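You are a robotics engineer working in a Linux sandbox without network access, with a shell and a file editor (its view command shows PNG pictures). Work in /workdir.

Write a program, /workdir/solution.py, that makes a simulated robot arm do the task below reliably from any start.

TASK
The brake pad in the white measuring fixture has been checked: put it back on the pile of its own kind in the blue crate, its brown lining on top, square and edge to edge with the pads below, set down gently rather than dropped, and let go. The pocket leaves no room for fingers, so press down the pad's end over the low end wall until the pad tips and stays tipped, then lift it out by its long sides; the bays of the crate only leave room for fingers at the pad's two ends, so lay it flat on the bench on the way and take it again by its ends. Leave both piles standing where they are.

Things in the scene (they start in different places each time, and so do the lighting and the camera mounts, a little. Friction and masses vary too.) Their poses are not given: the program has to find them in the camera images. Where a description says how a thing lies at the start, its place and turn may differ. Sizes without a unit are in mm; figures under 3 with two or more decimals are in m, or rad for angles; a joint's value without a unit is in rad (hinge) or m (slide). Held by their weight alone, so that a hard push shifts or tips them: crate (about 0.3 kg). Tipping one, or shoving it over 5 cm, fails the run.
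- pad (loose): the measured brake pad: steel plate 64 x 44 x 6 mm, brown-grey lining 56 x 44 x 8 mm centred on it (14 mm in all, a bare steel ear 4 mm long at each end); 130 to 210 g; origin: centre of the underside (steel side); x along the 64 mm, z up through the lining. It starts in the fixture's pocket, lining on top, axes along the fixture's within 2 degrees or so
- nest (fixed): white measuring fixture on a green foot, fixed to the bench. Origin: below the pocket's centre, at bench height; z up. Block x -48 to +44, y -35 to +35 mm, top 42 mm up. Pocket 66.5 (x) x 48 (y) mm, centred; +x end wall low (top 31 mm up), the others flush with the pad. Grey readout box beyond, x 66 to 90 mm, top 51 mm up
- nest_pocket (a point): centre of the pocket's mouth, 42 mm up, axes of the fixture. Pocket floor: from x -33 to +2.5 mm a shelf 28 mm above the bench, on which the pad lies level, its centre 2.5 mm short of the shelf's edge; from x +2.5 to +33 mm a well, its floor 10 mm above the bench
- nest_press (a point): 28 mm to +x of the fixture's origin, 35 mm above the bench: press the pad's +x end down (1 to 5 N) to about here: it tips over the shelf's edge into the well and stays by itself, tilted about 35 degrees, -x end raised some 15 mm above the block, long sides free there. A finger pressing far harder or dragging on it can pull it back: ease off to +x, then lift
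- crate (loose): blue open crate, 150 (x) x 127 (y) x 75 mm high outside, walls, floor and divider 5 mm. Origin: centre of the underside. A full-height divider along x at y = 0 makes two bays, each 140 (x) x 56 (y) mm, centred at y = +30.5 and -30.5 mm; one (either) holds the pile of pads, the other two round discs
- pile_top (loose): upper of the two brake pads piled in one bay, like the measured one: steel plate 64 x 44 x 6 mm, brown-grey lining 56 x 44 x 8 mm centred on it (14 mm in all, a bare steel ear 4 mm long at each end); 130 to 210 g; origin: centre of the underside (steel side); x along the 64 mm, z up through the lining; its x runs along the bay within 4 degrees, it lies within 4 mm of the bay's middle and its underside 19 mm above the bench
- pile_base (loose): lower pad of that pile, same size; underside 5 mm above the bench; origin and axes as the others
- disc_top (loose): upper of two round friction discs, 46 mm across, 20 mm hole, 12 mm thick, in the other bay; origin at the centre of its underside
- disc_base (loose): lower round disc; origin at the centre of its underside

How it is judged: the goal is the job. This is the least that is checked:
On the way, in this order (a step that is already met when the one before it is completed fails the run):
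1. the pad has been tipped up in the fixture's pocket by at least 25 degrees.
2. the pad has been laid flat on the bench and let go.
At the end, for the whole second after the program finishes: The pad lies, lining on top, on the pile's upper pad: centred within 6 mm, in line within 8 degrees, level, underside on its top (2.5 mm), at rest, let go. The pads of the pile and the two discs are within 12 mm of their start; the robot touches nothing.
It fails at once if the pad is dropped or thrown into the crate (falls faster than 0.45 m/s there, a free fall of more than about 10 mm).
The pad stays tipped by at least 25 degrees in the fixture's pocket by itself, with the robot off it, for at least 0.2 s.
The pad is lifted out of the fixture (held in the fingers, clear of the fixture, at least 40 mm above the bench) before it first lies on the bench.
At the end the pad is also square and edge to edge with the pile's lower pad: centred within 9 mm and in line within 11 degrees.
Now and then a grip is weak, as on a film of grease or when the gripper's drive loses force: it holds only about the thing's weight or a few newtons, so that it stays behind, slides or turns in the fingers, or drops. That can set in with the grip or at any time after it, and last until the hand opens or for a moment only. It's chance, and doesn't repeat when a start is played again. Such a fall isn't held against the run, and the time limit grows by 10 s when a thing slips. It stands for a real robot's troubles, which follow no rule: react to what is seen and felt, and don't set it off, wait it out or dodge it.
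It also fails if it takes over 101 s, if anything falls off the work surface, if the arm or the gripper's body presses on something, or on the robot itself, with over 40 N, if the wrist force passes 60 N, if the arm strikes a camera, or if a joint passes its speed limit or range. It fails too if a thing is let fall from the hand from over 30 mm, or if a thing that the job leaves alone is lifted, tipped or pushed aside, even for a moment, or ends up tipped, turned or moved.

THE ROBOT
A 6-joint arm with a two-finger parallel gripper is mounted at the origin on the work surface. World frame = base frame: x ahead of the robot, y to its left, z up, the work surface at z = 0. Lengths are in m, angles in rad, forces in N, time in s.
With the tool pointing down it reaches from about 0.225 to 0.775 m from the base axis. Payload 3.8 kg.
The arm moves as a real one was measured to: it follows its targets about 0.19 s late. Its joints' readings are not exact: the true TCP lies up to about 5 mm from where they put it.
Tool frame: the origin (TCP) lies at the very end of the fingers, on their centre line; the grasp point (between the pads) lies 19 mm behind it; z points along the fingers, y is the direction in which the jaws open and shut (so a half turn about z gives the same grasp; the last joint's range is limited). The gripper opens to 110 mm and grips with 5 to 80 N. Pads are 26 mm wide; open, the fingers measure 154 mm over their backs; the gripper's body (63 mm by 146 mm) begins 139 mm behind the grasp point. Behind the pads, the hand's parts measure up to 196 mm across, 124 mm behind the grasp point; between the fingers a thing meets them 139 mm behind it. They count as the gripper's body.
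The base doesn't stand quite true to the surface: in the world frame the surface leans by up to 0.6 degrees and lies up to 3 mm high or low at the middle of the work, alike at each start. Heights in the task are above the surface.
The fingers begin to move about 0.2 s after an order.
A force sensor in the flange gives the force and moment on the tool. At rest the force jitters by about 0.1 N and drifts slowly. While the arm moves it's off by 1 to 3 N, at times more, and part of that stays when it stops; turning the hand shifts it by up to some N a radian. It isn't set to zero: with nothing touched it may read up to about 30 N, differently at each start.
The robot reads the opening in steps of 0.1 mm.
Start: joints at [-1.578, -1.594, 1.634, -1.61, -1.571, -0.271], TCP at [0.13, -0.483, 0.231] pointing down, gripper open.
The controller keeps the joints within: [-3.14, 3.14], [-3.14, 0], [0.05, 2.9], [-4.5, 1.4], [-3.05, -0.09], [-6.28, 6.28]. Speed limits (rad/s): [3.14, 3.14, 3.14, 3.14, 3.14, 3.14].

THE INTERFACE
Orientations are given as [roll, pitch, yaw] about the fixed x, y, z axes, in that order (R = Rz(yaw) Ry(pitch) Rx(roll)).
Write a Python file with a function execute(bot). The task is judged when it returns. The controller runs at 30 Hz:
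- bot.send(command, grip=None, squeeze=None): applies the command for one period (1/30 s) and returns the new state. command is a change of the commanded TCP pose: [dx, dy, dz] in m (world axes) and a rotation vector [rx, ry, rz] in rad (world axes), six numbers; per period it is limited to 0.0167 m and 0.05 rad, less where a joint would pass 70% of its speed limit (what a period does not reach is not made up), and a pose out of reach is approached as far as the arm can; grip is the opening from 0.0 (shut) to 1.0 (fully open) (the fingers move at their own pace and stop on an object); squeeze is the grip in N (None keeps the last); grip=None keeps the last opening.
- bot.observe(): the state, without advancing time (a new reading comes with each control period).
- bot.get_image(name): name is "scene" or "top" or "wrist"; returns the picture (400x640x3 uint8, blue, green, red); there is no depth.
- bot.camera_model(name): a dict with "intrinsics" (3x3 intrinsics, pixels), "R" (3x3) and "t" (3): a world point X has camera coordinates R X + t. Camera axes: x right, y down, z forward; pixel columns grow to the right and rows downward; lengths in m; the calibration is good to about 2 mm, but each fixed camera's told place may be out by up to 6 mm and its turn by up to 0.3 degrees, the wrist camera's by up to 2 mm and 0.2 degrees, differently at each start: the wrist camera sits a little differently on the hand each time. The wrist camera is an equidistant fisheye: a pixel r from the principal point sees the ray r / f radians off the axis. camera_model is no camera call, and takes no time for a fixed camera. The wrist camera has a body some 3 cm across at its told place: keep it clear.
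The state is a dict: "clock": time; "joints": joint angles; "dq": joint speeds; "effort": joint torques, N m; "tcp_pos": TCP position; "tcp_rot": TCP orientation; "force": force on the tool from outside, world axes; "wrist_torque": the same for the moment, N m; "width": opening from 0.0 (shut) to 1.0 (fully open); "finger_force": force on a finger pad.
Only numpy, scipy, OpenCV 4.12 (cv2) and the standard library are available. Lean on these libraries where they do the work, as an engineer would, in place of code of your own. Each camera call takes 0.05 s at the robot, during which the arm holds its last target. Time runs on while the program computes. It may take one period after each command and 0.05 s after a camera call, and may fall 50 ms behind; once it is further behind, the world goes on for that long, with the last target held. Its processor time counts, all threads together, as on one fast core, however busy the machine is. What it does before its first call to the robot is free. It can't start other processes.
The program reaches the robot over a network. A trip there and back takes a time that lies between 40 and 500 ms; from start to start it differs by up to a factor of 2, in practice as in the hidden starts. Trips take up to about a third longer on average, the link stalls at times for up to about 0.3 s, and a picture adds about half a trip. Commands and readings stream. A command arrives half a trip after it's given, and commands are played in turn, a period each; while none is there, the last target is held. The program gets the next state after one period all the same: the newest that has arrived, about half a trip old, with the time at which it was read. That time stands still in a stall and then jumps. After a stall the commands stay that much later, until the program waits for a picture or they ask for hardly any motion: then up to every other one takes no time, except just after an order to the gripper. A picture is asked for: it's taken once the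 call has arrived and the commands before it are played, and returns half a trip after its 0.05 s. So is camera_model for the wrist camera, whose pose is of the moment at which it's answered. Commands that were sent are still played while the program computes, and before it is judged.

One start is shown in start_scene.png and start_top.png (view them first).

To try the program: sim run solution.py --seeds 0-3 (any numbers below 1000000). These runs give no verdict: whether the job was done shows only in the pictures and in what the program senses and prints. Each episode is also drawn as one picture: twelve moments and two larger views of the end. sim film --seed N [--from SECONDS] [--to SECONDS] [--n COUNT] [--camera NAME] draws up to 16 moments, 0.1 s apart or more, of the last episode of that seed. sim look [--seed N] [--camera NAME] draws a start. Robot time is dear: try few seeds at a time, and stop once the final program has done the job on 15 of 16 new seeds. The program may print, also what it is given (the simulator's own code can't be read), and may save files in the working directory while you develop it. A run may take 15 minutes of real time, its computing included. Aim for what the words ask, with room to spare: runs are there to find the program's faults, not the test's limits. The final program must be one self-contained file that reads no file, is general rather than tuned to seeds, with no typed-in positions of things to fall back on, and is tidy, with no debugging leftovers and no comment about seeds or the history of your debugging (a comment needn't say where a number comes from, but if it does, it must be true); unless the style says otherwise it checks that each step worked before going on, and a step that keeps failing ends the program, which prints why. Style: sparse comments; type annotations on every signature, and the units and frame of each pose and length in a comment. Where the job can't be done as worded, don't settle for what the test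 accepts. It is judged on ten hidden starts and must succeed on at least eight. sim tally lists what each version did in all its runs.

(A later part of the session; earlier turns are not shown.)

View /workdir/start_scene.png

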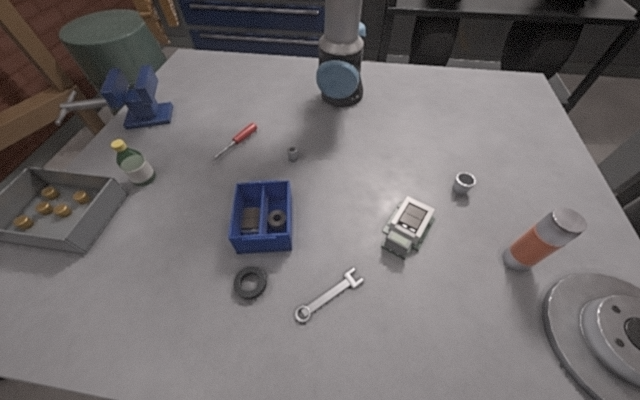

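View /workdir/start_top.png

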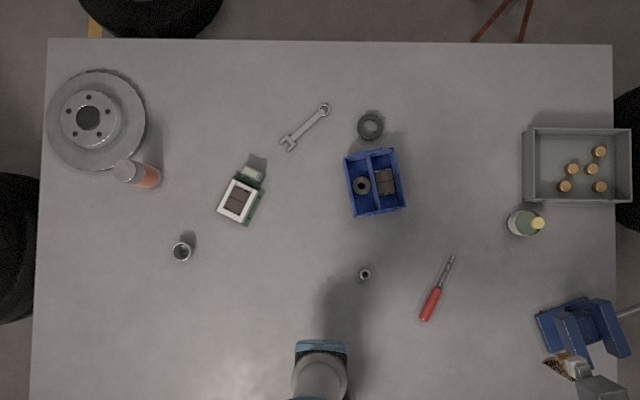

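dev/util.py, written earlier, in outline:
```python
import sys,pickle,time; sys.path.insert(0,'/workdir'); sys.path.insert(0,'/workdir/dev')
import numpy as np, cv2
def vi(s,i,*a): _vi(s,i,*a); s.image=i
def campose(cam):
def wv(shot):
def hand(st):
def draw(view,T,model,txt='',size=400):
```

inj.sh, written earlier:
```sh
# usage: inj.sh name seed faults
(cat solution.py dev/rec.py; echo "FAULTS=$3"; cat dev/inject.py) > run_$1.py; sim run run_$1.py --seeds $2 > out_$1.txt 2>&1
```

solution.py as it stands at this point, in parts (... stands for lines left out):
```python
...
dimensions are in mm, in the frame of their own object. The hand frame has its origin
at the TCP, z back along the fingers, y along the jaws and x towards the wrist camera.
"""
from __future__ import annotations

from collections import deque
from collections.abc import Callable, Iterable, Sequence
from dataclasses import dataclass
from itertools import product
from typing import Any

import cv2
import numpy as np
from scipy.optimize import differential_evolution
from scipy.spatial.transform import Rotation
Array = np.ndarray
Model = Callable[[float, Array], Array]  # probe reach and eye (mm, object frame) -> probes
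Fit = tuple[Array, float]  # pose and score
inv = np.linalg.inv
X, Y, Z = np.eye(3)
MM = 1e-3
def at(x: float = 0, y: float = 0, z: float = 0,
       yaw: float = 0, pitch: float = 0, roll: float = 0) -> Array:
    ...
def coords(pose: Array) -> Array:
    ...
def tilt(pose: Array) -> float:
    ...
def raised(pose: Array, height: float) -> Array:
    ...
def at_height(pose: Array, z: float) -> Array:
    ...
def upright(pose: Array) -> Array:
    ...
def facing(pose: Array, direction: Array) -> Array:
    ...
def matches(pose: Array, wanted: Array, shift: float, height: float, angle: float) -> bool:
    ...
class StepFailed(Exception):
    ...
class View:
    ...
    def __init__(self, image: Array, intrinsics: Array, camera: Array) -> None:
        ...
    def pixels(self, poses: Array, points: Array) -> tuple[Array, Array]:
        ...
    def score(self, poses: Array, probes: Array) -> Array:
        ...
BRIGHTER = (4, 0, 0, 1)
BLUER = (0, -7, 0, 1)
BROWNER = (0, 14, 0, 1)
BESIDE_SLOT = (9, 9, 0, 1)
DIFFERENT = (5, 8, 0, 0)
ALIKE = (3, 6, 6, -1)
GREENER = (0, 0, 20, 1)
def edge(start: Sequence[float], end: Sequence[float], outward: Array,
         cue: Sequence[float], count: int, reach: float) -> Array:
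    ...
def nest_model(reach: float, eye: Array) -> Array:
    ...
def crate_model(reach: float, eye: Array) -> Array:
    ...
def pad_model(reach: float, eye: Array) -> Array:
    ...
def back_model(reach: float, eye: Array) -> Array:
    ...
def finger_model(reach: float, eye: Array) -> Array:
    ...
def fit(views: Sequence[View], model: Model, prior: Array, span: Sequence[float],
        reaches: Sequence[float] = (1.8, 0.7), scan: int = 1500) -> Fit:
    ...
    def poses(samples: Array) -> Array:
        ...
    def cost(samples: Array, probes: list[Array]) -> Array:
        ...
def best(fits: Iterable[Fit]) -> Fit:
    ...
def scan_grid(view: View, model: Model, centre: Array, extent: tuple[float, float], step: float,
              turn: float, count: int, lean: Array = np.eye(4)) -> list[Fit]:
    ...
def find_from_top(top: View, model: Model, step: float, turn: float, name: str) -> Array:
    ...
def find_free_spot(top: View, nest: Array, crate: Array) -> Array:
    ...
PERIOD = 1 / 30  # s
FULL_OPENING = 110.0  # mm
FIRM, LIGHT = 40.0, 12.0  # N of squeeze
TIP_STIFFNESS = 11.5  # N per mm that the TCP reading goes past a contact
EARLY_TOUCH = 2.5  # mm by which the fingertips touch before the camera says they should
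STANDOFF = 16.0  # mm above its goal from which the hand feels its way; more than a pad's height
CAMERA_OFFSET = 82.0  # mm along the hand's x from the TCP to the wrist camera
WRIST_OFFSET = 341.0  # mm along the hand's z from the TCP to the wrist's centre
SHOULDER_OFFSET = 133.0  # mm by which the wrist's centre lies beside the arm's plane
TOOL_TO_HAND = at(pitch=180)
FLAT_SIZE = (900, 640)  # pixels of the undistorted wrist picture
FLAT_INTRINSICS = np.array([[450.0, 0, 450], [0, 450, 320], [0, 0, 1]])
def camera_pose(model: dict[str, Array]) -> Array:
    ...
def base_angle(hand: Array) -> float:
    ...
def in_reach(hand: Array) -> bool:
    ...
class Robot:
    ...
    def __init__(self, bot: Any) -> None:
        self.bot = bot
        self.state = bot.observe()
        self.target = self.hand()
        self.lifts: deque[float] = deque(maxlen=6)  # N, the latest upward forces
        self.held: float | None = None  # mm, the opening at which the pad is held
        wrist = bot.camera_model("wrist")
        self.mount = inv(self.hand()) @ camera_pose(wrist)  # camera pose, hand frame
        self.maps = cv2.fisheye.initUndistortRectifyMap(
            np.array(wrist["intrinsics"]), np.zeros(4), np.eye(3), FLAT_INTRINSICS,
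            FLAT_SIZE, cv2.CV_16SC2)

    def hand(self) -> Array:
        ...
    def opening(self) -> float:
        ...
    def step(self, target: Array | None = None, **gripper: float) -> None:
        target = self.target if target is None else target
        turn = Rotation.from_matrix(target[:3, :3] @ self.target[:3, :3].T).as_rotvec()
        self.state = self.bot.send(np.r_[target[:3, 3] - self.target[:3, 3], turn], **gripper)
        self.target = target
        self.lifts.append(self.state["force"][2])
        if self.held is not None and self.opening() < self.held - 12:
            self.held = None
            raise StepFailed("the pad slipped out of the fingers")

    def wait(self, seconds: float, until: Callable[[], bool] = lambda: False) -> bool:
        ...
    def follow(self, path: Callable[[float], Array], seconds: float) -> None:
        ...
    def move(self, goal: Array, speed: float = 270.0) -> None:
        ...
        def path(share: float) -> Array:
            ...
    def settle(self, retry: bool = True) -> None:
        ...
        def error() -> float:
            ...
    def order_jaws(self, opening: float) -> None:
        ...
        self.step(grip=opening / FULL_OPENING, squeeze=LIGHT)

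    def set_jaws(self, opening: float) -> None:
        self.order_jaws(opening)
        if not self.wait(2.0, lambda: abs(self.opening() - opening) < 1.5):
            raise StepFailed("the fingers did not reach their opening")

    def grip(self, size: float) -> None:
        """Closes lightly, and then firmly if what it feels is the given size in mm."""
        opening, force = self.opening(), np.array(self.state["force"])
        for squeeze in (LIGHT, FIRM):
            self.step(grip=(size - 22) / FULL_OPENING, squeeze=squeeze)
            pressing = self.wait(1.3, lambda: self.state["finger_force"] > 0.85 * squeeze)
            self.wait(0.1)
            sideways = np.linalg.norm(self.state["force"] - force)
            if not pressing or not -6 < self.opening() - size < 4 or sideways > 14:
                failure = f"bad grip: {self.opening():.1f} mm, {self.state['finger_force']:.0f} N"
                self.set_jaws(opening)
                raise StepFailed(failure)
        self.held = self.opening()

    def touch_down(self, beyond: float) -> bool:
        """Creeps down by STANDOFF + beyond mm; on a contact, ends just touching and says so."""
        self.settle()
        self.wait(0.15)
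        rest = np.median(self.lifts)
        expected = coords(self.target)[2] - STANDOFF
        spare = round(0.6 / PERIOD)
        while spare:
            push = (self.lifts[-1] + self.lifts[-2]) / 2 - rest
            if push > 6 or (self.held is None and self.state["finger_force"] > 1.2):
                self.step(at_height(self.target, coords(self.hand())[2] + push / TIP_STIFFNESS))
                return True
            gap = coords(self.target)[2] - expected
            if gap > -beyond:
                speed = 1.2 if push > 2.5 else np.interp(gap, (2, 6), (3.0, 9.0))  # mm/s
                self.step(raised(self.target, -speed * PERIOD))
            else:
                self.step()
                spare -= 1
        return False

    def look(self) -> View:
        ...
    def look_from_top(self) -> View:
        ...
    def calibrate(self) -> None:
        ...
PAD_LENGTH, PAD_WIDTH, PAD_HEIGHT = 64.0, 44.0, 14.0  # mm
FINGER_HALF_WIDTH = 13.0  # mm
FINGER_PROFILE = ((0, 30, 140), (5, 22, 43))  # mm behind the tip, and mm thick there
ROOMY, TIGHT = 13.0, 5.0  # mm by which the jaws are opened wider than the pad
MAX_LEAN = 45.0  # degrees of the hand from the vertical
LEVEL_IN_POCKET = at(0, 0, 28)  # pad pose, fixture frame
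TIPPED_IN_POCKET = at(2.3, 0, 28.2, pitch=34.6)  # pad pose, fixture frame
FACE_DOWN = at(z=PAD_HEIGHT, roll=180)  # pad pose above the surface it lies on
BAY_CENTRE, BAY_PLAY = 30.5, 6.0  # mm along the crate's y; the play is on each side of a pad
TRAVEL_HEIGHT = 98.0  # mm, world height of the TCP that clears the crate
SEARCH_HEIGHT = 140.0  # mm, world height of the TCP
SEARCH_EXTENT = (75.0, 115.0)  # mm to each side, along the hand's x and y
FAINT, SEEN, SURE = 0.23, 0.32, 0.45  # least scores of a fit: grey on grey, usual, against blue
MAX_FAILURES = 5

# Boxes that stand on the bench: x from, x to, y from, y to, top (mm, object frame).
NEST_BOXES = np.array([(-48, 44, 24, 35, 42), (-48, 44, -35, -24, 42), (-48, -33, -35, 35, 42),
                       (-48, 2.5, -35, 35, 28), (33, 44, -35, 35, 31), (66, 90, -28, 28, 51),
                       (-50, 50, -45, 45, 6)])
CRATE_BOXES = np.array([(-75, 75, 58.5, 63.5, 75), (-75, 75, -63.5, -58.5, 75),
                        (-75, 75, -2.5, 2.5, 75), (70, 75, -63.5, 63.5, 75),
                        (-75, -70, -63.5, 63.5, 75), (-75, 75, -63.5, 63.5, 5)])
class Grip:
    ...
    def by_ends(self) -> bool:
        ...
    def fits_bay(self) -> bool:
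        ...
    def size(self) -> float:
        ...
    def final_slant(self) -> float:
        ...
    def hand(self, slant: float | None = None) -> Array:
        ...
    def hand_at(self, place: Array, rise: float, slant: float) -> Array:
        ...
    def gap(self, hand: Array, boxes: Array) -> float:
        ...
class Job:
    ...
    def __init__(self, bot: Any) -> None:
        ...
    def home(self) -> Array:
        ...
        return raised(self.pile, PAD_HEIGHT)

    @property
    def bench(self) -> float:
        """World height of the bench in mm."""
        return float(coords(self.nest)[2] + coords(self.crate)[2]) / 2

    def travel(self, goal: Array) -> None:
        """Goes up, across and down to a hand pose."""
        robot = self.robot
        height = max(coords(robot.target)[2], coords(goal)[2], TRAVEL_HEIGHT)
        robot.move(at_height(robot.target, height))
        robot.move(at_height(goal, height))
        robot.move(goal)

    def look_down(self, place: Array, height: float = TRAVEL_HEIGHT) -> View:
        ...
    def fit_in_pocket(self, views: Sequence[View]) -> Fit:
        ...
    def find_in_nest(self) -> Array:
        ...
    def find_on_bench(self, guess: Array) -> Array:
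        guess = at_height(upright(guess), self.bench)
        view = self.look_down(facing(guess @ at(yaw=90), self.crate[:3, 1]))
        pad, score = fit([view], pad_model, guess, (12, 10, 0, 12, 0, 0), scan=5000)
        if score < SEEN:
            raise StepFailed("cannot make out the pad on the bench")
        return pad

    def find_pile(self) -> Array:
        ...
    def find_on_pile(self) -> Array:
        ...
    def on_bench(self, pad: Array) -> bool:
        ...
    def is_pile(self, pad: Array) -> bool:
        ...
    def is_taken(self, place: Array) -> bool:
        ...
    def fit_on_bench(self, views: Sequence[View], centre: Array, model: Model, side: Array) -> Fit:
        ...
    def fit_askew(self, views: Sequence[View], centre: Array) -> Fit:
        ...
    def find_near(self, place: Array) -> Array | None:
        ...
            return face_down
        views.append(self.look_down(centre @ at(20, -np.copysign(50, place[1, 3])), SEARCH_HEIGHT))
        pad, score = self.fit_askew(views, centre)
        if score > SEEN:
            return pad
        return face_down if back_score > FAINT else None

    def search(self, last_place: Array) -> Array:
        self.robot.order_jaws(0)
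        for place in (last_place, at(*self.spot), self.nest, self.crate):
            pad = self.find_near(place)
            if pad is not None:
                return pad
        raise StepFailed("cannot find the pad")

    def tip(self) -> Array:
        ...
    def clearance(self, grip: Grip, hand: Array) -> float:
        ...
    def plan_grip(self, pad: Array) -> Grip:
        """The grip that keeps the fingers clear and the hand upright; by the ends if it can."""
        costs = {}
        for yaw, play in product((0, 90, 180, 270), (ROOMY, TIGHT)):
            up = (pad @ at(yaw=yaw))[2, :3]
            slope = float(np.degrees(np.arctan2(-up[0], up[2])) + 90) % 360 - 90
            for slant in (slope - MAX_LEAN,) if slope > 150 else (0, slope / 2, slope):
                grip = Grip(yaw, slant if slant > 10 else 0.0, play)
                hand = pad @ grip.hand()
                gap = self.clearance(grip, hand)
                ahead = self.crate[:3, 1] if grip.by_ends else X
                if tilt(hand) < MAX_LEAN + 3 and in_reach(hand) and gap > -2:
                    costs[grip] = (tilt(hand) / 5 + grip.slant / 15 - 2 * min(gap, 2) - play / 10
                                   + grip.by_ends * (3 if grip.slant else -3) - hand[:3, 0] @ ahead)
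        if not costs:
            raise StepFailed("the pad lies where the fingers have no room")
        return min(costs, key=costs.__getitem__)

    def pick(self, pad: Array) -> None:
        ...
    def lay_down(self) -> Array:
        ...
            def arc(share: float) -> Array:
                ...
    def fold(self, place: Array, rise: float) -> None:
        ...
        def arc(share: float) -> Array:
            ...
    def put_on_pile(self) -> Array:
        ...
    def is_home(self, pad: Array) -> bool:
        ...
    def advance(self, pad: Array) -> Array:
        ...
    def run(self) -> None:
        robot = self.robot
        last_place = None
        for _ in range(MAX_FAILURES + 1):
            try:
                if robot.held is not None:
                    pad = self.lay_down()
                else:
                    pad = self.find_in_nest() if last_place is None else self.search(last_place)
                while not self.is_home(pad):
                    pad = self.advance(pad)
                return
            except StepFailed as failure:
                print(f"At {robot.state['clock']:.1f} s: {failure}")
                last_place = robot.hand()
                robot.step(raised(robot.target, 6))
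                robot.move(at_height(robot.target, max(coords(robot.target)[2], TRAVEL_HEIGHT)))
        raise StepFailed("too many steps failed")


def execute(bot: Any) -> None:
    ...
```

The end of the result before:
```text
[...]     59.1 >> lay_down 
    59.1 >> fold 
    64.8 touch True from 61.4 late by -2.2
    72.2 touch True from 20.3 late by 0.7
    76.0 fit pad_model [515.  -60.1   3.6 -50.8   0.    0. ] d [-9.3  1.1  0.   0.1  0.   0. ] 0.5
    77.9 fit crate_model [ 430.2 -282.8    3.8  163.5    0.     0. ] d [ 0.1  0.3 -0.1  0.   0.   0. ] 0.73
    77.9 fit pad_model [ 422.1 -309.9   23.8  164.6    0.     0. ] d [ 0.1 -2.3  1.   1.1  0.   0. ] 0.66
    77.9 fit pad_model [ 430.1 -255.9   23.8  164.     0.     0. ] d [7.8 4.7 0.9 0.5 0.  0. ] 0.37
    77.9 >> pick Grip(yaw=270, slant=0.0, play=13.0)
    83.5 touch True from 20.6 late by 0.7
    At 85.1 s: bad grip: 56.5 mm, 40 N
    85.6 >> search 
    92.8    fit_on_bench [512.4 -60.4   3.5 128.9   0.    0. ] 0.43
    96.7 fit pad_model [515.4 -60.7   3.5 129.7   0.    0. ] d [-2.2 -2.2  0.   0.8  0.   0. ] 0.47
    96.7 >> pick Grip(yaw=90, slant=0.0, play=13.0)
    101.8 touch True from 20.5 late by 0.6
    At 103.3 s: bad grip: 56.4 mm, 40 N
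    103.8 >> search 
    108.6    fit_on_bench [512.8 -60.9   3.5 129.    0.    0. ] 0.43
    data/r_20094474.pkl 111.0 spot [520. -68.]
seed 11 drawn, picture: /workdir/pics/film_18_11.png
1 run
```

```bash
cd /workdir; sim film --seed 11 --from 83.6 --to 85.4 --n 12 --camera wrist; python3 - <<'E'
import sys; sys.path.insert(0,'dev')
from util import *
L=pickle.load(open('data/r_20094474.pkl','rb'))
for st,T,h in L['states'][::2]:
    if 82.9<st['clock']<85.3 or 34.2<st['clock']<35.6 or 37.5<st['clock']<38: print(round(st['clock'],2),coords(hand(st)),round(st['width']*110,1),round(st['finger_force'],1),st['force'])
sheet([cv2.resize(v[0],None,fx=.6,fy=.6) for v in L['views'][6:15]],3)
E
```

View /workdir/m.png

```text
picture: /workdir/pics/part_2_11.png
34.24 [ 521.5  -68.6    4.3 -126.9    0.     0. ] 77.0 0.1 [-4.8  2.8 -1.2]
34.31 [ 521.5  -68.6    4.1 -126.9    0.     0. ] 77.0 0.8 [-5.2  3.2 -0.4]
34.37 [ 521.6  -68.6    4.  -126.9    0.     0. ] 77.0 1.5 [-5.8  3.2  1. ]
34.44 [ 521.6  -68.6    3.9 -126.9    0.     0. ] 77.0 2.5 [-6.5  3.7  2.9]
34.51 [ 521.6  -68.6    3.8 -126.9    0.     0. ] 77.0 3.4 [-7.   3.7  4.8]
34.58 [ 521.6  -68.6    3.8 -126.9    0.     0. ] 77.0 3.0 [-6.8  3.8  3.9]
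34.64 [ 521.5  -68.6    4.2 -126.9    0.     0. ] 77.0 0.6 [-5.7  3.2 -1.3]
34.71 [ 521.5  -68.6    4.5 -126.9    0.     0. ] 77.0 0.0 [-5.1  3.5 -2.7]
34.76 [ 521.5  -68.6    4.8 -126.9    0.     0. ] 77.0 0.0 [-4.9  3.1 -2.5]
34.84 [ 521.5  -68.6    5.  -126.9    0.     0. ] 77.0 0.0 [-4.5  3.3 -2.2]
34.91 [ 521.5  -68.6    5.1 -126.9    0.     0. ] 77.0 0.0 [-4.8  3.2 -2.2]
34.98 [ 521.5  -68.6    5.1 -126.9    0.     0. ] 77.0 0.0 [-4.7  3.4 -2.2]
35.04 [ 521.5  -68.6    5.1 -126.9    0.    -0. ] 62.8 2.2 [-6.7  5.6 -1.4]
35.11 [ 521.5  -68.6    5.1 -126.9    0.    -0. ] 61.4 12.0 [-4.4  3.5 -2.9]
35.17 [ 521.5  -68.6    5.1 -126.9    0.    -0. ] 61.4 12.0 [-4.6  3.4 -3. ]
35.23 [ 521.5  -68.6    5.1 -126.9    0.    -0. ] 61.4 12.0 [-4.6  3.8 -2.7]
35.31 [ 521.5  -68.6    5.1 -126.9    0.    -0. ] 60.6 40.0 [-4.4  3.4 -2.8]
35.37 [ 521.5  -68.6    5.1 -126.9    0.    -0. ] 60.6 40.0 [-4.4  3.6 -2.8]
35.44 [ 521.5  -68.6    5.1 -126.9    0.    -0. ] 60.6 40.0 [-4.5  3.5 -2.9]
35.51 [ 521.5  -68.6    5.1 -126.9    0.    -0. ] 60.6 40.0 [-4.4  3.5 -2.9]
35.58 [ 521.5  -68.6    5.1 -126.9    0.    -0. ] 60.6 40.0 [-4.4  3.6 -3.2]
37.51 [ 478.  -177.1   97.9 -117.8    0.    -0. ] 60.6 40.0 [-4.2  2.1 -5.2]
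37.58 [ 469.7 -197.5   97.9 -116.1    0.    -0. ] 63.8 0.0 [-4.   2.1 -1.9]
37.63 [ 462.5 -215.2   98.  -114.7    0.    -0. ] 64.7 0.0 [-3.2  3.1 -2.5]
37.7 [ 454.5 -234.7   98.  -113.    -0.     0. ] 65.0 0.0 [-4.4  2.8 -4.9]
37.77 [ 446.  -254.9   98.  -111.3   -0.     0. ] 65.0 0.0 [-5.1  1.6 -2.2]
37.84 [ 439.3 -270.9   98.  -110.    -0.    -0. ] 51.8 0.0 [-4.7  2.9 -1.9]
37.91 [ 433.5 -284.4   98.  -108.9   -0.    -0. ] 44.4 0.0 [-5.1  1.7 -2.2]
37.96 [ 430.  -292.7   98.  -108.2   -0.     0. ] 42.9 0.0 [-4.6  1.5 -2.3]
82.96 [ 515.   -60.1    5.2 -140.8    0.    -0. ] 77.0 0.0 [-5.7  3.3 -1.6]
83.03 [ 515.   -60.1    5.  -140.8    0.    -0. ] 77.0 0.0 [-5.3  3.1 -1.7]
83.1 [ 515.   -60.1    4.8 -140.8    0.     0. ] 77.0 0.0 [-5.   3.4 -2. ]
83.17 [ 515.   -60.1    4.6 -140.8    0.    -0. ] 77.0 0.0 [-5.   3.1 -2.1]
83.23 [ 515.   -60.1    4.4 -140.8    0.    -0. ] 77.0 0.0 [-5.  3. -2.]
83.3 [ 515.   -60.1    4.2 -140.8    0.     0. ] 77.0 0.2 [-4.8  3.5 -1.8]
83.35 [ 515.   -60.1    4.1 -140.8    0.     0. ] 77.0 0.5 [-4.9  3.5 -1.2]
83.43 [ 515.   -60.1    3.9 -140.8    0.     0. ] 77.0 0.9 [-5.1  3.6 -0.5]
83.5 [ 515.1  -60.2    3.7 -140.8    0.     0. ] 77.0 1.3 [-4.7  3.4  0.3]
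83.57 [ 515.1  -60.2    3.6 -140.8    0.     0. ] 77.0 1.7 [-5.4  3.6  1.7]
83.59 [ 515.1  -60.2    3.5 -140.8    0.     0. ] 77.0 1.9 [-5.3  3.5  1.7]
83.7 [ 515.2  -60.2    3.3 -140.8    0.     0. ] 77.0 2.6 [-5.5  4.   3.1]
83.77 [ 515.2  -60.2    3.1 -140.8    0.     0. ] 77.0 3.0 [-6.3  4.3  3.8]
83.83 [ 515.2  -60.2    3.1 -140.8    0.     0. ] 77.0 2.9 [-6.1  4.2  3.6]
83.9 [ 515.1  -60.2    3.6 -140.8    0.     0. ] 77.0 1.6 [-5.8  3.7  1.4]
83.97 [ 515.   -60.1    4.1 -140.8    0.     0. ] 77.0 0.5 [-5.6  2.9 -1.3]
84.02 [ 515.   -60.1    4.3 -140.8    0.     0. ] 77.0 0.0 [-5.4  3.  -2.4]
84.1 [ 515.   -60.1    4.6 -140.8    0.     0. ] 77.0 0.0 [-5.   3.1 -2.1]
84.16 [ 515.   -60.1    4.6 -140.8    0.     0. ] 75.3 0.0 [-5.1  3.  -2.1]
84.23 [ 515.   -60.1    4.7 -140.8    0.    -0. ] 60.8 12.0 [-5.   3.1 -3. ]
84.29 [ 515.   -60.1    4.7 -140.8    0.    -0. ] 60.8 12.0 [-4.7  3.3 -2.9]
84.36 [ 515.   -60.1    4.7 -140.8    0.    -0. ] 60.8 12.0 [-4.6  3.5 -3. ]
84.43 [ 515.   -60.1    4.7 -140.8    0.    -0. ] 60.8 12.0 [-4.9  3.3 -2.4]
84.49 [ 515.   -60.1    4.7 -140.8    0.    -0. ] 57.6 40.4 [-4.6  3.4 -2.9]
84.58 [ 515.   -60.1    4.7 -140.8    0.    -0. ] 56.5 40.0 [-4.5  3.4 -2.8]
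84.63 [ 515.   -60.1    4.7 -140.8    0.    -0. ] 56.5 40.0 [-4.6  3.4 -2.8]
84.7 [ 515.   -60.1    4.7 -140.8    0.    -0. ] 56.4 40.0 [-4.6  3.4 -2.9]
84.77 [ 514.9  -60.1    4.7 -140.8    0.    -0. ] 60.2 11.6 [-4.7  3.3 -2.7]
84.82 [ 515.   -60.1    4.7 -140.8    0.    -0. ] 60.8 12.0 [-4.5  3.4 -2.9]
84.9 [ 515.   -60.1    4.7 -140.8    0.    -0. ] 60.8 12.0 [-4.7  3.3 -2.8]
84.96 [ 515.   -60.1    4.7 -140.8    0.    -0. ] 62.5 2.9 [-4.8  3.6 -2.5]
85.03 [ 515.   -60.1    4.7 -140.8    0.    -0. ] 73.7 0.0 [-4.9  3.5 -2.2]
85.1 [ 515.   -60.1    4.8 -140.8    0.     0. ] 76.2 0.0 [-4.8  3.5 -2.1]
85.17 [ 515.   -60.1    4.8 -140.8    0.     0. ] 76.7 0.0 [-4.8  3.3 -2.2]
85.23 [ 515.   -60.1    4.8 -140.8    0.     0. ] 77.0 0.0 [-4.7  3.4 -2.2]
85.29 [ 515.   -60.1    4.8 -140.8    0.    -0. ] 77.0 0.0 [-4.6  3.5 -2.6]
```

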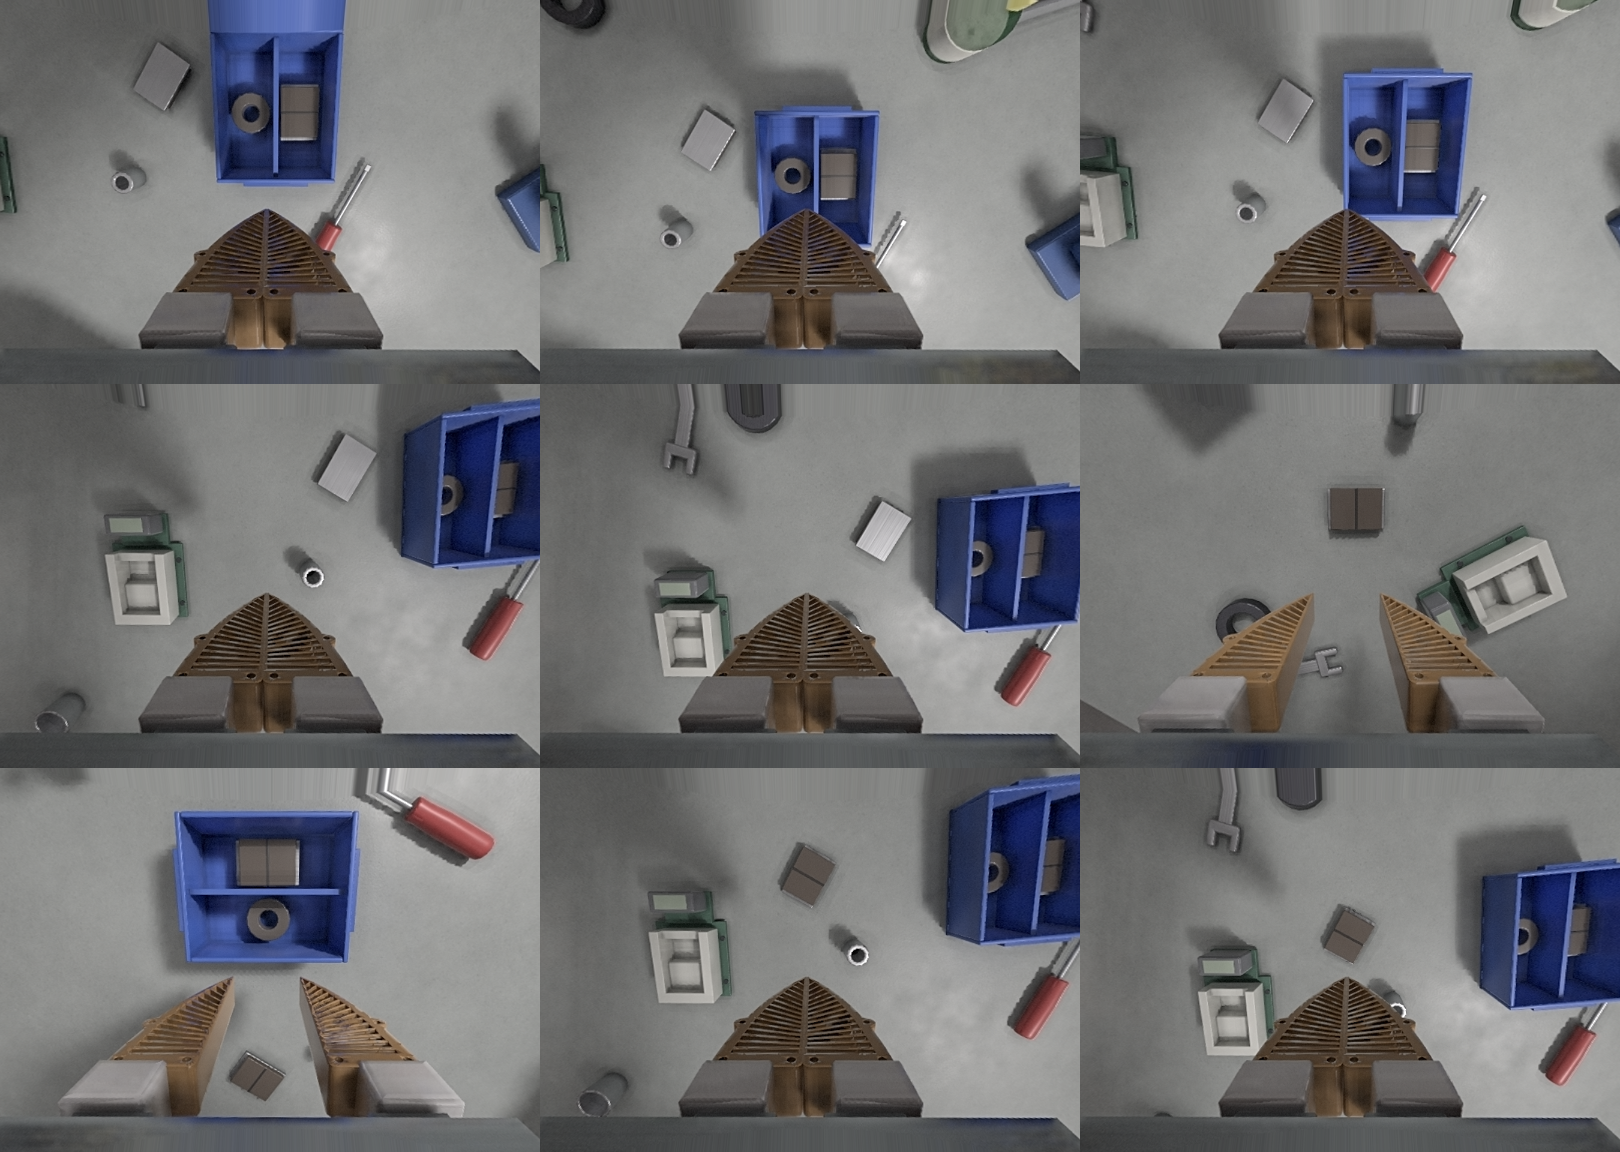

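View /workdir/pics/part_2_11.png

```bash
cd /workdir; python3 - <<'E'
import sys; sys.path.insert(0,'dev')
from util import *
import glob
L=pickle.load(open('data/r_20094474.pkl','rb'))
for st,T,h in L['states'][::7]:
    if 56.5<st['clock']<73.3: print(round(st['clock'],2),coords(hand(st)),round(st['width']*110,1),round(st['finger_force'],1),st['force'])
for f in sorted(glob.glob('data/r_*.pkl')):
    S=pickle.load(open(f,'rb'))['states']
    print(f,[round(S[i][2],1) for i in range(1,len(S)) if S[i][2] and not S[i-1][2]])
E
```

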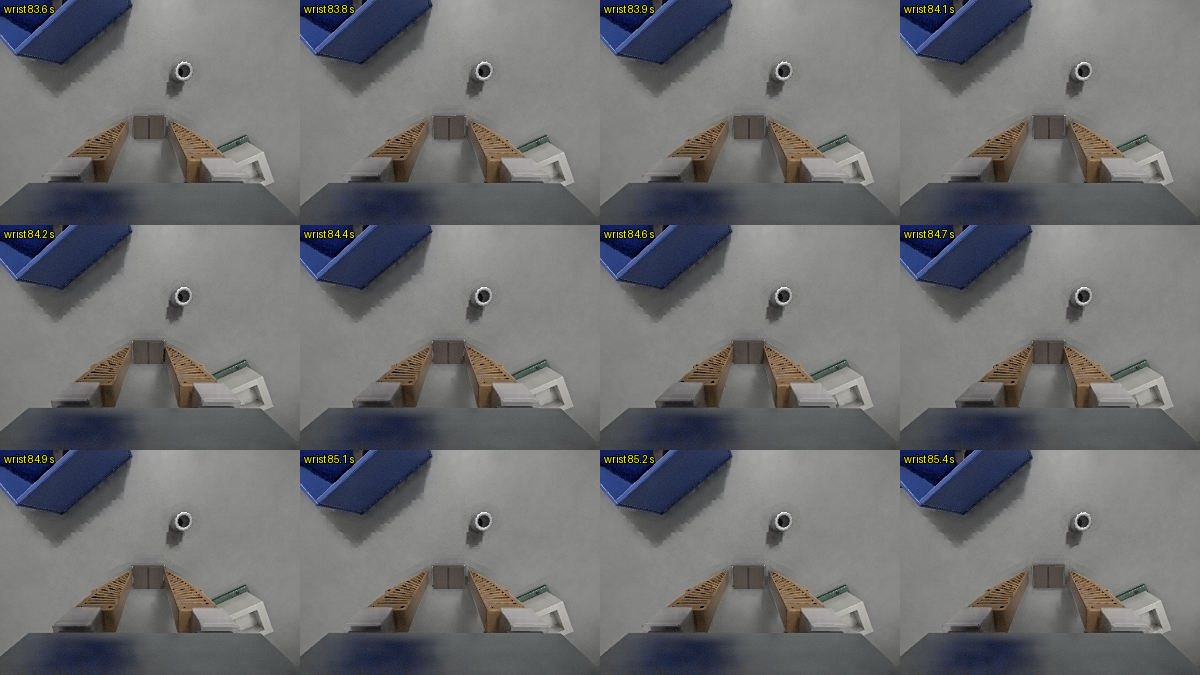

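```text
56.51 [ 501.9 -158.2   14.9  129.2   45.     0. ] 57.0 0.0 [-5.1  7.6 -4.6]
56.74 [ 501.9 -158.2   14.7  129.2   45.     0. ] 57.0 0.0 [-5.1  7.4 -4.1]
56.96 [ 501.9 -158.2   14.6  129.2   45.     0. ] 57.0 0.0 [-5.   7.5 -4.2]
57.21 [ 501.9 -158.2   14.7  129.2   45.     0. ] 41.6 12.0 [-5.1  7.4 -4.3]
57.44 [ 501.9 -158.2   14.7  129.2   45.     0. ] 40.8 40.0 [-5.3  7.5 -4.2]
57.67 [ 501.9 -158.2   14.7  129.2   45.     0. ] 40.8 40.0 [-5.2  7.2 -5.1]
57.9 [ 502.  -158.4   17.1  129.2   45.     0. ] 40.8 40.0 [-5.2  8.1 -6. ]
58.14 [ 502.8 -159.3   24.4  129.2   45.     0. ] 40.8 40.0 [-5.   7.8 -6.6]
58.36 [ 503.1 -159.7   29.   129.2   45.     0. ] 40.8 40.0 [-4.3  7.8 -6.5]
58.61 [ 503.2 -159.8   47.   129.2   44.9    0. ] 40.8 40.0 [-5.   7.6 -7.1]
58.84 [ 503.7 -159.9   81.3  129.2   45.     0. ] 40.8 40.0 [-4.7  7.  -7.3]
59.08 [ 503.7 -160.   116.6  129.2   45.    -0. ] 40.8 40.0 [-5.7  6.4 -5.1]
59.3 [ 503.4 -159.8  134.6  129.2   45.    -0. ] 40.8 40.0 [-5.3  7.8 -5.6]
59.54 [ 503.2 -156.9  137.   129.2   42.7    0.1] 40.8 40.0 [-5.8  7.4 -6.7]
59.77 [ 503.8 -147.3  136.6  129.3   35.2    0.1] 40.8 40.0 [-5.4  7.  -5.9]
60.01 [ 503.7 -129.6  135.8  129.4   21.5    0.1] 40.8 40.0 [-5.   4.9 -3. ]
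60.24 [ 502.2 -107.4  135.5  129.4    4.7    0.2] 40.8 40.0 [-3.7  5.1 -3.8]
60.48 [500.2 -83.9 136.  129.4 -12.8   0.1] 40.8 40.0 [-3.1  5.4 -3. ]
60.71 [498.8 -63.1 136.6 129.3 -28.3   0.1] 40.8 40.0 [-1.9  3.8 -3.6]
60.94 [498.1 -48.6 137.2 129.2 -39.3   0. ] 40.8 40.0 [-1.7  2.6 -3.4]
61.17 [498.  -42.2 137.3 129.2 -44.2   0. ] 40.8 40.0 [-1.5  2.6 -2.9]
61.4 [498.1 -41.2 125.4 129.2 -44.9  -0. ] 40.8 40.0 [-0.9  2.5 -2.7]
61.62 [498.2 -41.1  96.  129.2 -45.   -0. ] 40.8 40.0 [-1.4  3.5 -2.7]
61.88 [497.9 -41.   67.9 129.2 -45.    0. ] 40.8 40.0 [-1.4  2.8 -4.1]
62.11 [497.9 -41.   61.9 129.2 -45.    0. ] 40.8 40.0 [-2.   3.5 -3. ]
62.34 [497.9 -41.   61.3 129.2 -45.    0. ] 40.8 40.0 [-1.6  3.6 -3.1]
62.58 [498.  -41.   61.2 129.2 -45.    0. ] 40.8 40.0 [-1.8  3.7 -3.5]
62.81 [498.  -41.   59.6 129.2 -45.    0. ] 40.8 40.0 [-0.8  3.5 -3.3]
63.04 [498.  -41.   57.5 129.2 -45.    0. ] 40.8 40.0 [-1.8  2.7 -3.7]
63.27 [498.  -41.   55.4 129.2 -45.    0. ] 40.8 40.0 [-1.3  3.4 -3.4]
63.51 [498.  -41.   53.3 129.2 -45.    0. ] 40.8 40.0 [-1.5  3.6 -3.6]
63.6 [497.9 -41.   52.5 129.2 -45.    0. ] 40.8 40.0 [-1.4  3.3 -3.6]
63.98 [498.  -41.   50.2 129.2 -45.    0. ] 40.8 40.0 [-1.7  2.5 -2.8]
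64.21 [498.  -41.   48.9 129.2 -45.    0. ] 40.8 40.0 [-1.5  2.8 -2.9]
64.44 [498.  -41.   47.9 129.2 -45.    0. ] 40.8 40.0 [-1.5  3.3 -3.4]
64.67 [497.9 -40.9  47.2 129.2 -45.    0. ] 40.8 40.0 [-1.5  3.5 -0.7]
64.91 [497.9 -40.8  46.9 129.2 -45.   -0. ] 40.8 40.0 [-2.   3.   7.7]
65.14 [498.  -40.8  46.8 129.2 -45.   -0. ] 42.1 6.0 [-1.7  3.9 -1.5]
65.38 [498.  -40.9  47.5 129.2 -45.   -0. ] 42.0 6.0 [-1.3  3.1 -2.6]
65.61 [498.1 -41.1  46.9 129.2 -44.8  -0. ] 42.0 6.0 [-1.4  2.9 -1.2]
65.84 [499.1 -42.4  46.7 129.2 -43.8   0. ] 42.0 6.0 [-1.6  3.3 -2.3]
66.08 [501.5 -45.3  46.9 129.2 -41.5   0. ] 42.0 6.0 [-1.8  3.6 -2.7]
66.31 [504.7 -49.3  46.8 129.2 -38.1   0. ] 41.8 6.0 [-2.6  4.8 -1.9]
66.54 [509.  -54.5  46.1 129.2 -33.8   0. ] 41.8 6.0 [-2.5  4.  -1.2]
66.78 [513.8 -60.4  44.5 129.2 -28.9   0. ] 41.8 6.0 [-2.4  3.9  0.5]
67.01 [518.7 -66.4  41.8 129.2 -23.5   0. ] 41.7 6.0 [-2.2  4.6  1.2]
67.24 [523.4 -72.1  38.2 129.2 -18.1  -0. ] 41.7 6.0 [-1.8  3.8  1.4]
67.47 [527.4 -77.   34.1 129.2 -13.   -0. ] 41.7 6.0 [-1.7  3.2  0.9]
67.71 [530.4 -80.6  29.7 129.2  -8.4  -0. ] 41.6 6.0 [-1.8  4.2  0.5]
67.93 [532.4 -83.1  25.8 129.2  -4.8  -0. ] 41.6 6.0 [-1.1  5.  -1.2]
68.17 [533.8 -84.8  22.7 129.2  -2.   -0. ] 41.6 6.0 [-2.7  4.5 -1. ]
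68.4 [534.4 -85.6  21.  129.2  -0.5  -0. ] 41.6 6.0 [-2.5  5.4 -0.8]
68.64 [534.6 -85.9  20.5 129.2  -0.   -0. ] 41.6 6.0 [-2.9  4.8 -1.2]
68.88 [534.7 -85.9  20.5 129.2   0.   -0. ] 41.6 6.0 [-3.   5.4 -1.3]
69.11 [534.7 -85.9  20.2 129.2   0.   -0. ] 41.6 6.0 [-3.3  5.  -0.7]
69.34 [534.6 -85.9  18.4 129.2   0.   -0. ] 41.6 6.0 [-2.9  4.2 -1.2]
69.58 [534.6 -85.9  16.3 129.2   0.   -0. ] 41.6 6.0 [-2.7  5.2 -1.3]
69.81 [534.6 -85.9  14.2 129.2   0.   -0. ] 41.6 6.0 [-3.4  4.6 -1.2]
70.03 [534.6 -85.9  12.2 129.2   0.   -0. ] 41.6 6.0 [-2.8  4.3 -1. ]
70.28 [534.6 -85.9  10.  129.2   0.   -0. ] 41.6 6.0 [-3.   4.7 -1.1]
70.5 [534.6 -85.9   8.4 129.2   0.   -0. ] 41.6 6.0 [-2.9  5.  -1.7]
70.74 [534.6 -85.9   7.2 129.2   0.   -0. ] 41.6 6.0 [-3.2  4.9 -1.5]
70.97 [534.6 -85.9   6.3 129.2   0.   -0. ] 41.6 6.0 [-2.6  5.1 -1.3]
71.21 [534.6 -85.9   5.6 129.2   0.   -0. ] 41.6 6.0 [-3.   4.9 -1.2]
71.42 [534.6 -85.9   5.  129.2   0.   -0. ] 41.6 6.0 [-3.5  4.8 -1.6]
71.67 [534.6 -85.9   4.2 129.2   0.   -0. ] 41.6 6.2 [-3.3  4.7 -0.8]
71.91 [534.7 -85.9   3.6 129.2   0.   -0. ] 41.6 7.5 [-3.3  5.1  1.6]
72.14 [534.8 -86.    3.1 129.2   0.1  -0. ] 41.6 8.9 [-4.2  5.   4.4]
72.38 [534.8 -86.    2.9 129.2   0.1  -0. ] 41.6 9.6 [-4.9  5.4  5.1]
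72.61 [534.7 -85.9   3.7 129.2   0.   -0. ] 40.6 12.4 [-4.   5.3  1.6]
72.84 [534.7 -85.8   3.8 129.2   0.   -0. ] 54.1 1.2 [-3.   6.   0.8]
73.08 [534.6 -85.8   4.  129.2   0.   -0. ] 57.0 0.8 [-2.9  6.1 -0.4]
73.29 [534.3 -85.7  23.5 129.2  -0.1   0. ] 57.0 0.0 [-3.7  4.7 -4.5]
data/r_17985491.pkl []
data/r_18168748.pkl [40.7]
data/r_18189395.pkl [40.6, 60.6]
data/r_18202733.pkl [40.7, 60.6]
data/r_18658674.pkl [40.7, 60.4]
data/r_18660221.pkl [40.8, 60.6]
data/r_18662960.pkl [40.7, 60.6]
data/r_18663683.pkl [40.7, 60.6]
data/r_18936030.pkl [40.7, 40.7, 60.6, 60.6]
data/r_18997985.pkl [40.7]
data/r_19183376.pkl [40.7, 55.5]
data/r_19581400.pkl [40.7, 59.8, 60.6]
data/r_19722705.pkl [40.7, 40.3, 60.6, 60.1]
data/r_19877982.pkl [40.8, 60.6, 60.6]
data/r_20094474.pkl [40.8, 60.6, 40.8]
```

```bash
cd /workdir; python3 - <<'E'
s=open('solution.py').read()
def rep(a,b):
    global s
    assert s.count(a)==1,(s.count(a),a)
    s=s.replace(a,b)
def between(a,b,new):
    global s
    i=s.index(a); j=s.index(b,i); s=s[:i]+new+s[j:]
between("    def grip(self, size","    def touch_down",'''    def squeeze(self, size: float, force: float) -> bool:
        """Closes on a thing of a size in mm; says whether the force in N builds up."""
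        self.step(grip=(size - 26) / FULL_OPENING, squeeze=force)
        pressing = self.wait(1.3, lambda: self.state["finger_force"] > 0.85 * force)
        self.wait(0.1)
        return pressing

    def grip(self, size: float) -> None:
        """Closes lightly, and firmly if both fingers meet a thing of the size in mm."""
        opening, force = self.opening(), np.array(self.state["force"])
        if (self.squeeze(size, LIGHT) and -5.5 < self.opening() - size < 3
                and np.linalg.norm(self.state["force"] - force) < 14 and self.squeeze(size, FIRM)):
            self.held = size
            return
        failure = f"bad grip: {self.opening():.1f} mm at {self.state['finger_force']:.0f} N"
        self.set_jaws(opening)
        raise StepFailed(failure)

''')
rep("self.held - 12:","self.held - 19:")
rep("# mm, the opening at which the pad is held","# mm across the pad while it is in the fingers")
rep("SEARCH_EXTENT = (75.0, 115.0)","SEARCH_EXTENT = (80.0, 170.0)")
rep("facing(guess @ at(yaw=90), self.crate[:3, 1])","facing(guess @ at(yaw=90), self.end_grip_heading())")
rep("ahead = self.crate[:3, 1] if grip.by_ends else X","ahead = self.end_grip_heading() if grip.by_ends else X")
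rep("    def travel(",'''    def end_grip_heading(self) -> Array:
        """World direction for the hand's x that makes for little turning on the way to the bay."""
        return 0.6 * self.crate[:3, 1] + 0.4 * self.robot.target[:3, 0]

    def travel(''')
between("    def search(","    def tip(",'''    def search(self, hand: Array, last_seen: Array) -> Array:
        """Finds the pad after a step has failed with the hand at a pose."""
        if np.linalg.norm((hand - last_seen)[:2, 3]) < 45 * MM:
            with suppress(StepFailed):
                if self.on_bench(last_seen) and tilt(last_seen) < 90:
                    return self.find_on_bench(last_seen)
                if matches(last_seen, self.nest @ LEVEL_IN_POCKET, 5, 5, 40):
                    return self.find_in_nest()
        self.robot.order_jaws(0)
        for place in (hand, at(*self.spot), self.nest, self.crate):
            pad = self.find_near(place)
            if pad is not None:
                return pad
        raise StepFailed("cannot find the pad")

''')
rep("from dataclasses import","from contextlib import suppress\nfrom dataclasses import")
rep("        last_place = None\n","        pad, mishap = self.nest @ LEVEL_IN_POCKET, None\n")
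rep("self.find_in_nest() if last_place is None else self.search(last_place)","self.find_in_nest() if mishap is None else self.search(mishap, pad)")
rep("last_place = robot.hand()","mishap = robot.hand()")
open('solution.py','w').write(s)
E
bash dev/inj.sh D 12 "[('lay_down',False,'dn>5',-1.1,22),('pick',True,'z>5',1,10)]"
cat out_D.txt; cat solution.py dev/rec.py > run.py; sim run run.py --seeds 13-18 > out.txt; grep -vE " fit |>>" out.txt
```

```text
seed 12: ran (95.74 s, 31.95 s of it while the program computed)
  peaks (forces smoothed over 0.04 s; joint_speed as a share of its limit): {'wrist_N': 6.82, 'joint_speed': 0.42}
  printed:
    0.5 fit finger_model [ 131.2 -484.1  234.6  -74.9   -0.    -0. ] d [ 1.6  0.4  3.5 -0.   0.  -0. ] 0.55
    6.1 fit crate_model [477.8 202.9   5.8 -17.3   0.    0. ] d [ 2.4 -7.8  3.3  0.2  0.   0. ] 0.7
    6.1 fit pad_model [486.5 232.6  25.8 -19.    0.    0. ] d [-0.5  0.4  1.  -1.7  0.   0. ] 0.65
    6.1 fit pad_model [485.6 173.   25.8 -17.4   0.    0. ] d [16.4  4.2  1.  -0.1  0.   0. ] 0.32
    8.7 fit nest_model [ 508.7 -199.2    5.6   -7.1    0.     0. ] d [ 0.8 -7.8  3.1  0.4  0.   0. ] 0.62
    8.7 fit pad_model [ 508.7 -201.1   34.6   -7.6    0.     0. ] d [ 0.2 -1.9  1.  -0.5  0.   0. ] 0.5
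    8.7 fit pad_model [ 508.3 -201.4   36.5  -10.4   37.4   -1.9] d [-3.5 -2.2  0.9 -2.6  2.8  0. ] 0.25
    8.7 >> tip 
    14.1 fit nest_model [ 508.5 -199.2    4.9   -7.1    0.     0. ] d [-0.2  0.  -0.7  0.   0.   0. ] 0.6
    14.1 fit pad_model [ 509.6 -200.4   33.9   -7.6    0.     0. ] d [ 1.3 -1.1  1.  -0.5  0.   0. ] 0.31
    14.1 fit pad_model [ 510.9 -201.5   31.6   -8.7   32.5   -0.9] d [ 1.1 -2.  -1.  -1.3 -2.   0. ] 0.51
    14.1 >> pick Grip(yaw=0, slant=34.599999999999994, play=13.0)
    19.4 touch True from 63.9 late by 1.6
    21.4 >> lay_down 
    21.5 ** inject lay_down dn>5 -1.1 [ 503.5 -198.3  115.3   -7.1   -0.     0. ]
         weak 40.7089592760181 39.96309170499444
         weak 40.7089592760181 39.96301358565688
         weak 41.088235294117645 26.967024514451623
         weak 42.85819004524887 2.2330112708732486
         weak 42.98461538461538 0.5095709371380508
         weak 42.85819004524887 0.0
    At 22.7 s: the pad slipped out of the fingers
    22.7 >> search 
    26.3    fit_on_bench [ 507.9 -148.1    5.3  116.5    0.     0. ] 0.17
    26.3    fit_on_bench [ 512.3 -127.9   19.3   24.9    0.   180. ] 0.18
    28.2    fit_askew [ 531.2 -174.7   40.7   89.2   43.2   16.4] 0.28
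    33.2    fit_on_bench [ 502.9 -126.1    5.3  115.4    0.     0. ] 0.15
    33.2    fit_on_bench [ 518.7 -143.6   19.3   19.3    0.   180. ] 0.16
    35.3    fit_askew [489.9 191.5  19.8  54.3  -6.1 -28.7] 0.34
    At 35.3 s: the pad lies where the fingers have no room
    37.9 >> search 
    40.8    fit_on_bench [ 483.7 -143.9    5.3   22.4    0.     0. ] 0.15
    40.8    fit_on_bench [450.8 116.   19.3 162.6   0.  180. ] 0.11
    42.7    fit_askew [ 490.3 -156.8   37.3   81.3   -8.7    2.1] 0.25
    47.5    fit_on_bench [ 486.1 -149.8    5.3   13.6    0.     0. ] 0.15
    47.5    fit_on_bench [ 518.3 -140.8   19.3   19.8    0.   180. ] 0.16
    49.6    fit_askew [488.3 192.6  18.9  55.9  -4.8 -24.9] 0.33
    At 49.6 s: the pad lies where the fingers have no room
    51.7 >> search 
    54.5    fit_on_bench [ 483.5 -144.     5.3   22.9    0.     0. ] 0.15
    54.5    fit_on_bench [467.  110.9  19.3 163.1   0.  180. ] 0.11
    56.3    fit_askew [ 489.8 -157.5   36.1   78.9   -7.3    5.5] 0.25
    60.9    fit_on_bench [ 485.8 -149.8    5.3   13.4    0.     0. ] 0.15
    60.9    fit_on_bench [ 518.7 -143.5   19.3   19.6    0.   180. ] 0.16
    62.7    fit_askew [488.3 191.5  20.7  53.6  -6.3 -33.4] 0.34
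    At 62.7 s: the pad lies where the fingers have no room
    65.4 >> search 
    68.2    fit_on_bench [ 483.6 -143.8    5.3   21.8    0.     0. ] 0.15
    68.2    fit_on_bench [466.9 110.7  19.3 163.    0.  180. ] 0.11
    70.1    fit_askew [ 490.2 -156.6   36.4   80.3  -11.1    3.6] 0.25
    74.9    fit_on_bench [ 485.8 -149.9    5.3   13.7    0.     0. ] 0.15
    74.9    fit_on_bench [ 518.6 -143.6   19.3   19.8    0.   180. ] 0.16
    76.9    fit_askew [490.1 192.1  19.3  54.9  -6.7 -28.9] 0.33
    At 76.9 s: the pad lies where the fingers have no room
    79.5 >> search 
    82.4    fit_on_bench [ 483.6 -144.     5.3   22.4    0.     0. ] 0.16
    82.4    fit_on_bench [447.7 117.   19.3 162.3   0.  180. ] 0.11
    84.7    fit_askew [ 490.6 -156.6   36.5   81.1  -11.3    3.1] 0.24
    89.9    fit_on_bench [ 501.2 -127.     5.3  116.2    0.     0. ] 0.16
    89.9    fit_on_bench [ 518.7 -143.6   19.3   19.4    0.   180. ] 0.16
    92.0    fit_askew [489.6 191.2  20.4  52.   -6.2 -33.2] 0.33
    At 92.0 s: the pad lies where the fingers have no room
    Stopped: too many steps failed
    data/r_20394016.pkl 94.3 spot [492.   8.]
seed 12 drawn, picture: /workdir/pics/film_19_12.png
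1 run
seed 13: ran (51.62 s, 1.88 s of it while the program computed)
  peaks (forces smoothed over 0.04 s; joint_speed as a share of its limit): {'wrist_N': 11.64, 'joint_speed': 0.47}
  printed:
    19.4 touch True from 63.5 late by 1.2
    29.1 touch True from 31.1 late by 0.1
    38.9 touch True from 22.3 late by 1.9
    47.6 touch True from 57.1 late by 1.3
    Done: the pad lies square on the pile.
    data/r_20483617.pkl 50.1 spot [464.  80.]
seed 14: ran (61.43 s, 2.3 s of it while the program computed)
  peaks (forces smoothed over 0.04 s; joint_speed as a share of its limit): {'wrist_N': 11.39, 'joint_speed': 0.49}
  printed:
    20.1 touch True from 63.4 late by 1.1
    29.5 touch True from 30.3 late by 1.1
    38.8 touch True from 21.6 late by 1.2
    At 41.6 s: bad grip: 60.8 mm at 12 N
    48.9 touch True from 21.6 late by 1.6
    57.4 touch True from 55.8 late by 1.1
    Done: the pad lies square on the pile.
    data/r_20499538.pkl 59.9 spot [428.  68.]
seed 15: ran (48.53 s, 2.22 s of it while the program computed)
  peaks (forces smoothed over 0.04 s; joint_speed as a share of its limit): {'wrist_N': 10.26, 'joint_speed': 0.51}
  printed:
    17.7 touch True from 64.5 late by 1.8
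    25.9 touch True from 31.4 late by 0.1
    35.5 touch True from 22.7 late by 2.8
    44.6 touch True from 56.8 late by 2.8
    Done: the pad lies square on the pile.
    data/r_20483457.pkl 47.1 spot [448.   0.]
seed 16: ran (51.65 s, 1.9 s of it while the program computed)
  peaks (forces smoothed over 0.04 s; joint_speed as a share of its limit): {'wrist_N': 18.51, 'joint_speed': 0.4}
  printed:
    19.9 touch True from 63.3 late by 0.9
    29.0 touch True from 30.6 late by 0.8
    38.8 touch True from 21.9 late by 1.6
    47.6 touch True from 56.5 late by 1.0
    Done: the pad lies square on the pile.
    data/r_20485507.pkl 50.1 spot [496.  -4.]
seed 17: ran (50.99 s, 1.89 s of it while the program computed)
  peaks (forces smoothed over 0.04 s; joint_speed as a share of its limit): {'wrist_N': 10.43, 'joint_speed': 0.46}
  printed:
    18.9 touch True from 65.8 late by 3.0
    28.2 touch True from 32.1 late by 2.9
    38.6 touch True from 23.3 late by 3.0
    47.0 touch True from 56.9 late by 2.2
    Done: the pad lies square on the pile.
    data/r_20574558.pkl 49.5 spot [536. -44.]
seed 18: ran (52.36 s, 2.18 s of it while the program computed)
  peaks (forces smoothed over 0.04 s; joint_speed as a share of its limit): {'wrist_N': 13.37, 'joint_speed': 0.41}
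  printed:
    20.8 touch True from 63.8 late by 1.4
    29.8 touch True from 31.1 late by 1.2
    39.9 touch True from 22.4 late by 2.0
    48.5 touch True from 57.0 late by 1.6
    Done: the pad lies square on the pile.
    data/r_20577823.pkl 50.9 spot [516.  28.]
seed 13 drawn, picture: /workdir/pics/film_25_13.png
seed 14 drawn, picture: /workdir/pics/film_25_14.png
seed 15 drawn, picture: /workdir/pics/film_25_15.png
seed 16 drawn, picture: /workdir/pics/film_25_16.png
seed 17 drawn, picture: /workdir/pics/film_25_17.png
seed 18 drawn, picture: /workdir/pics/film_25_18.png
6 run
```

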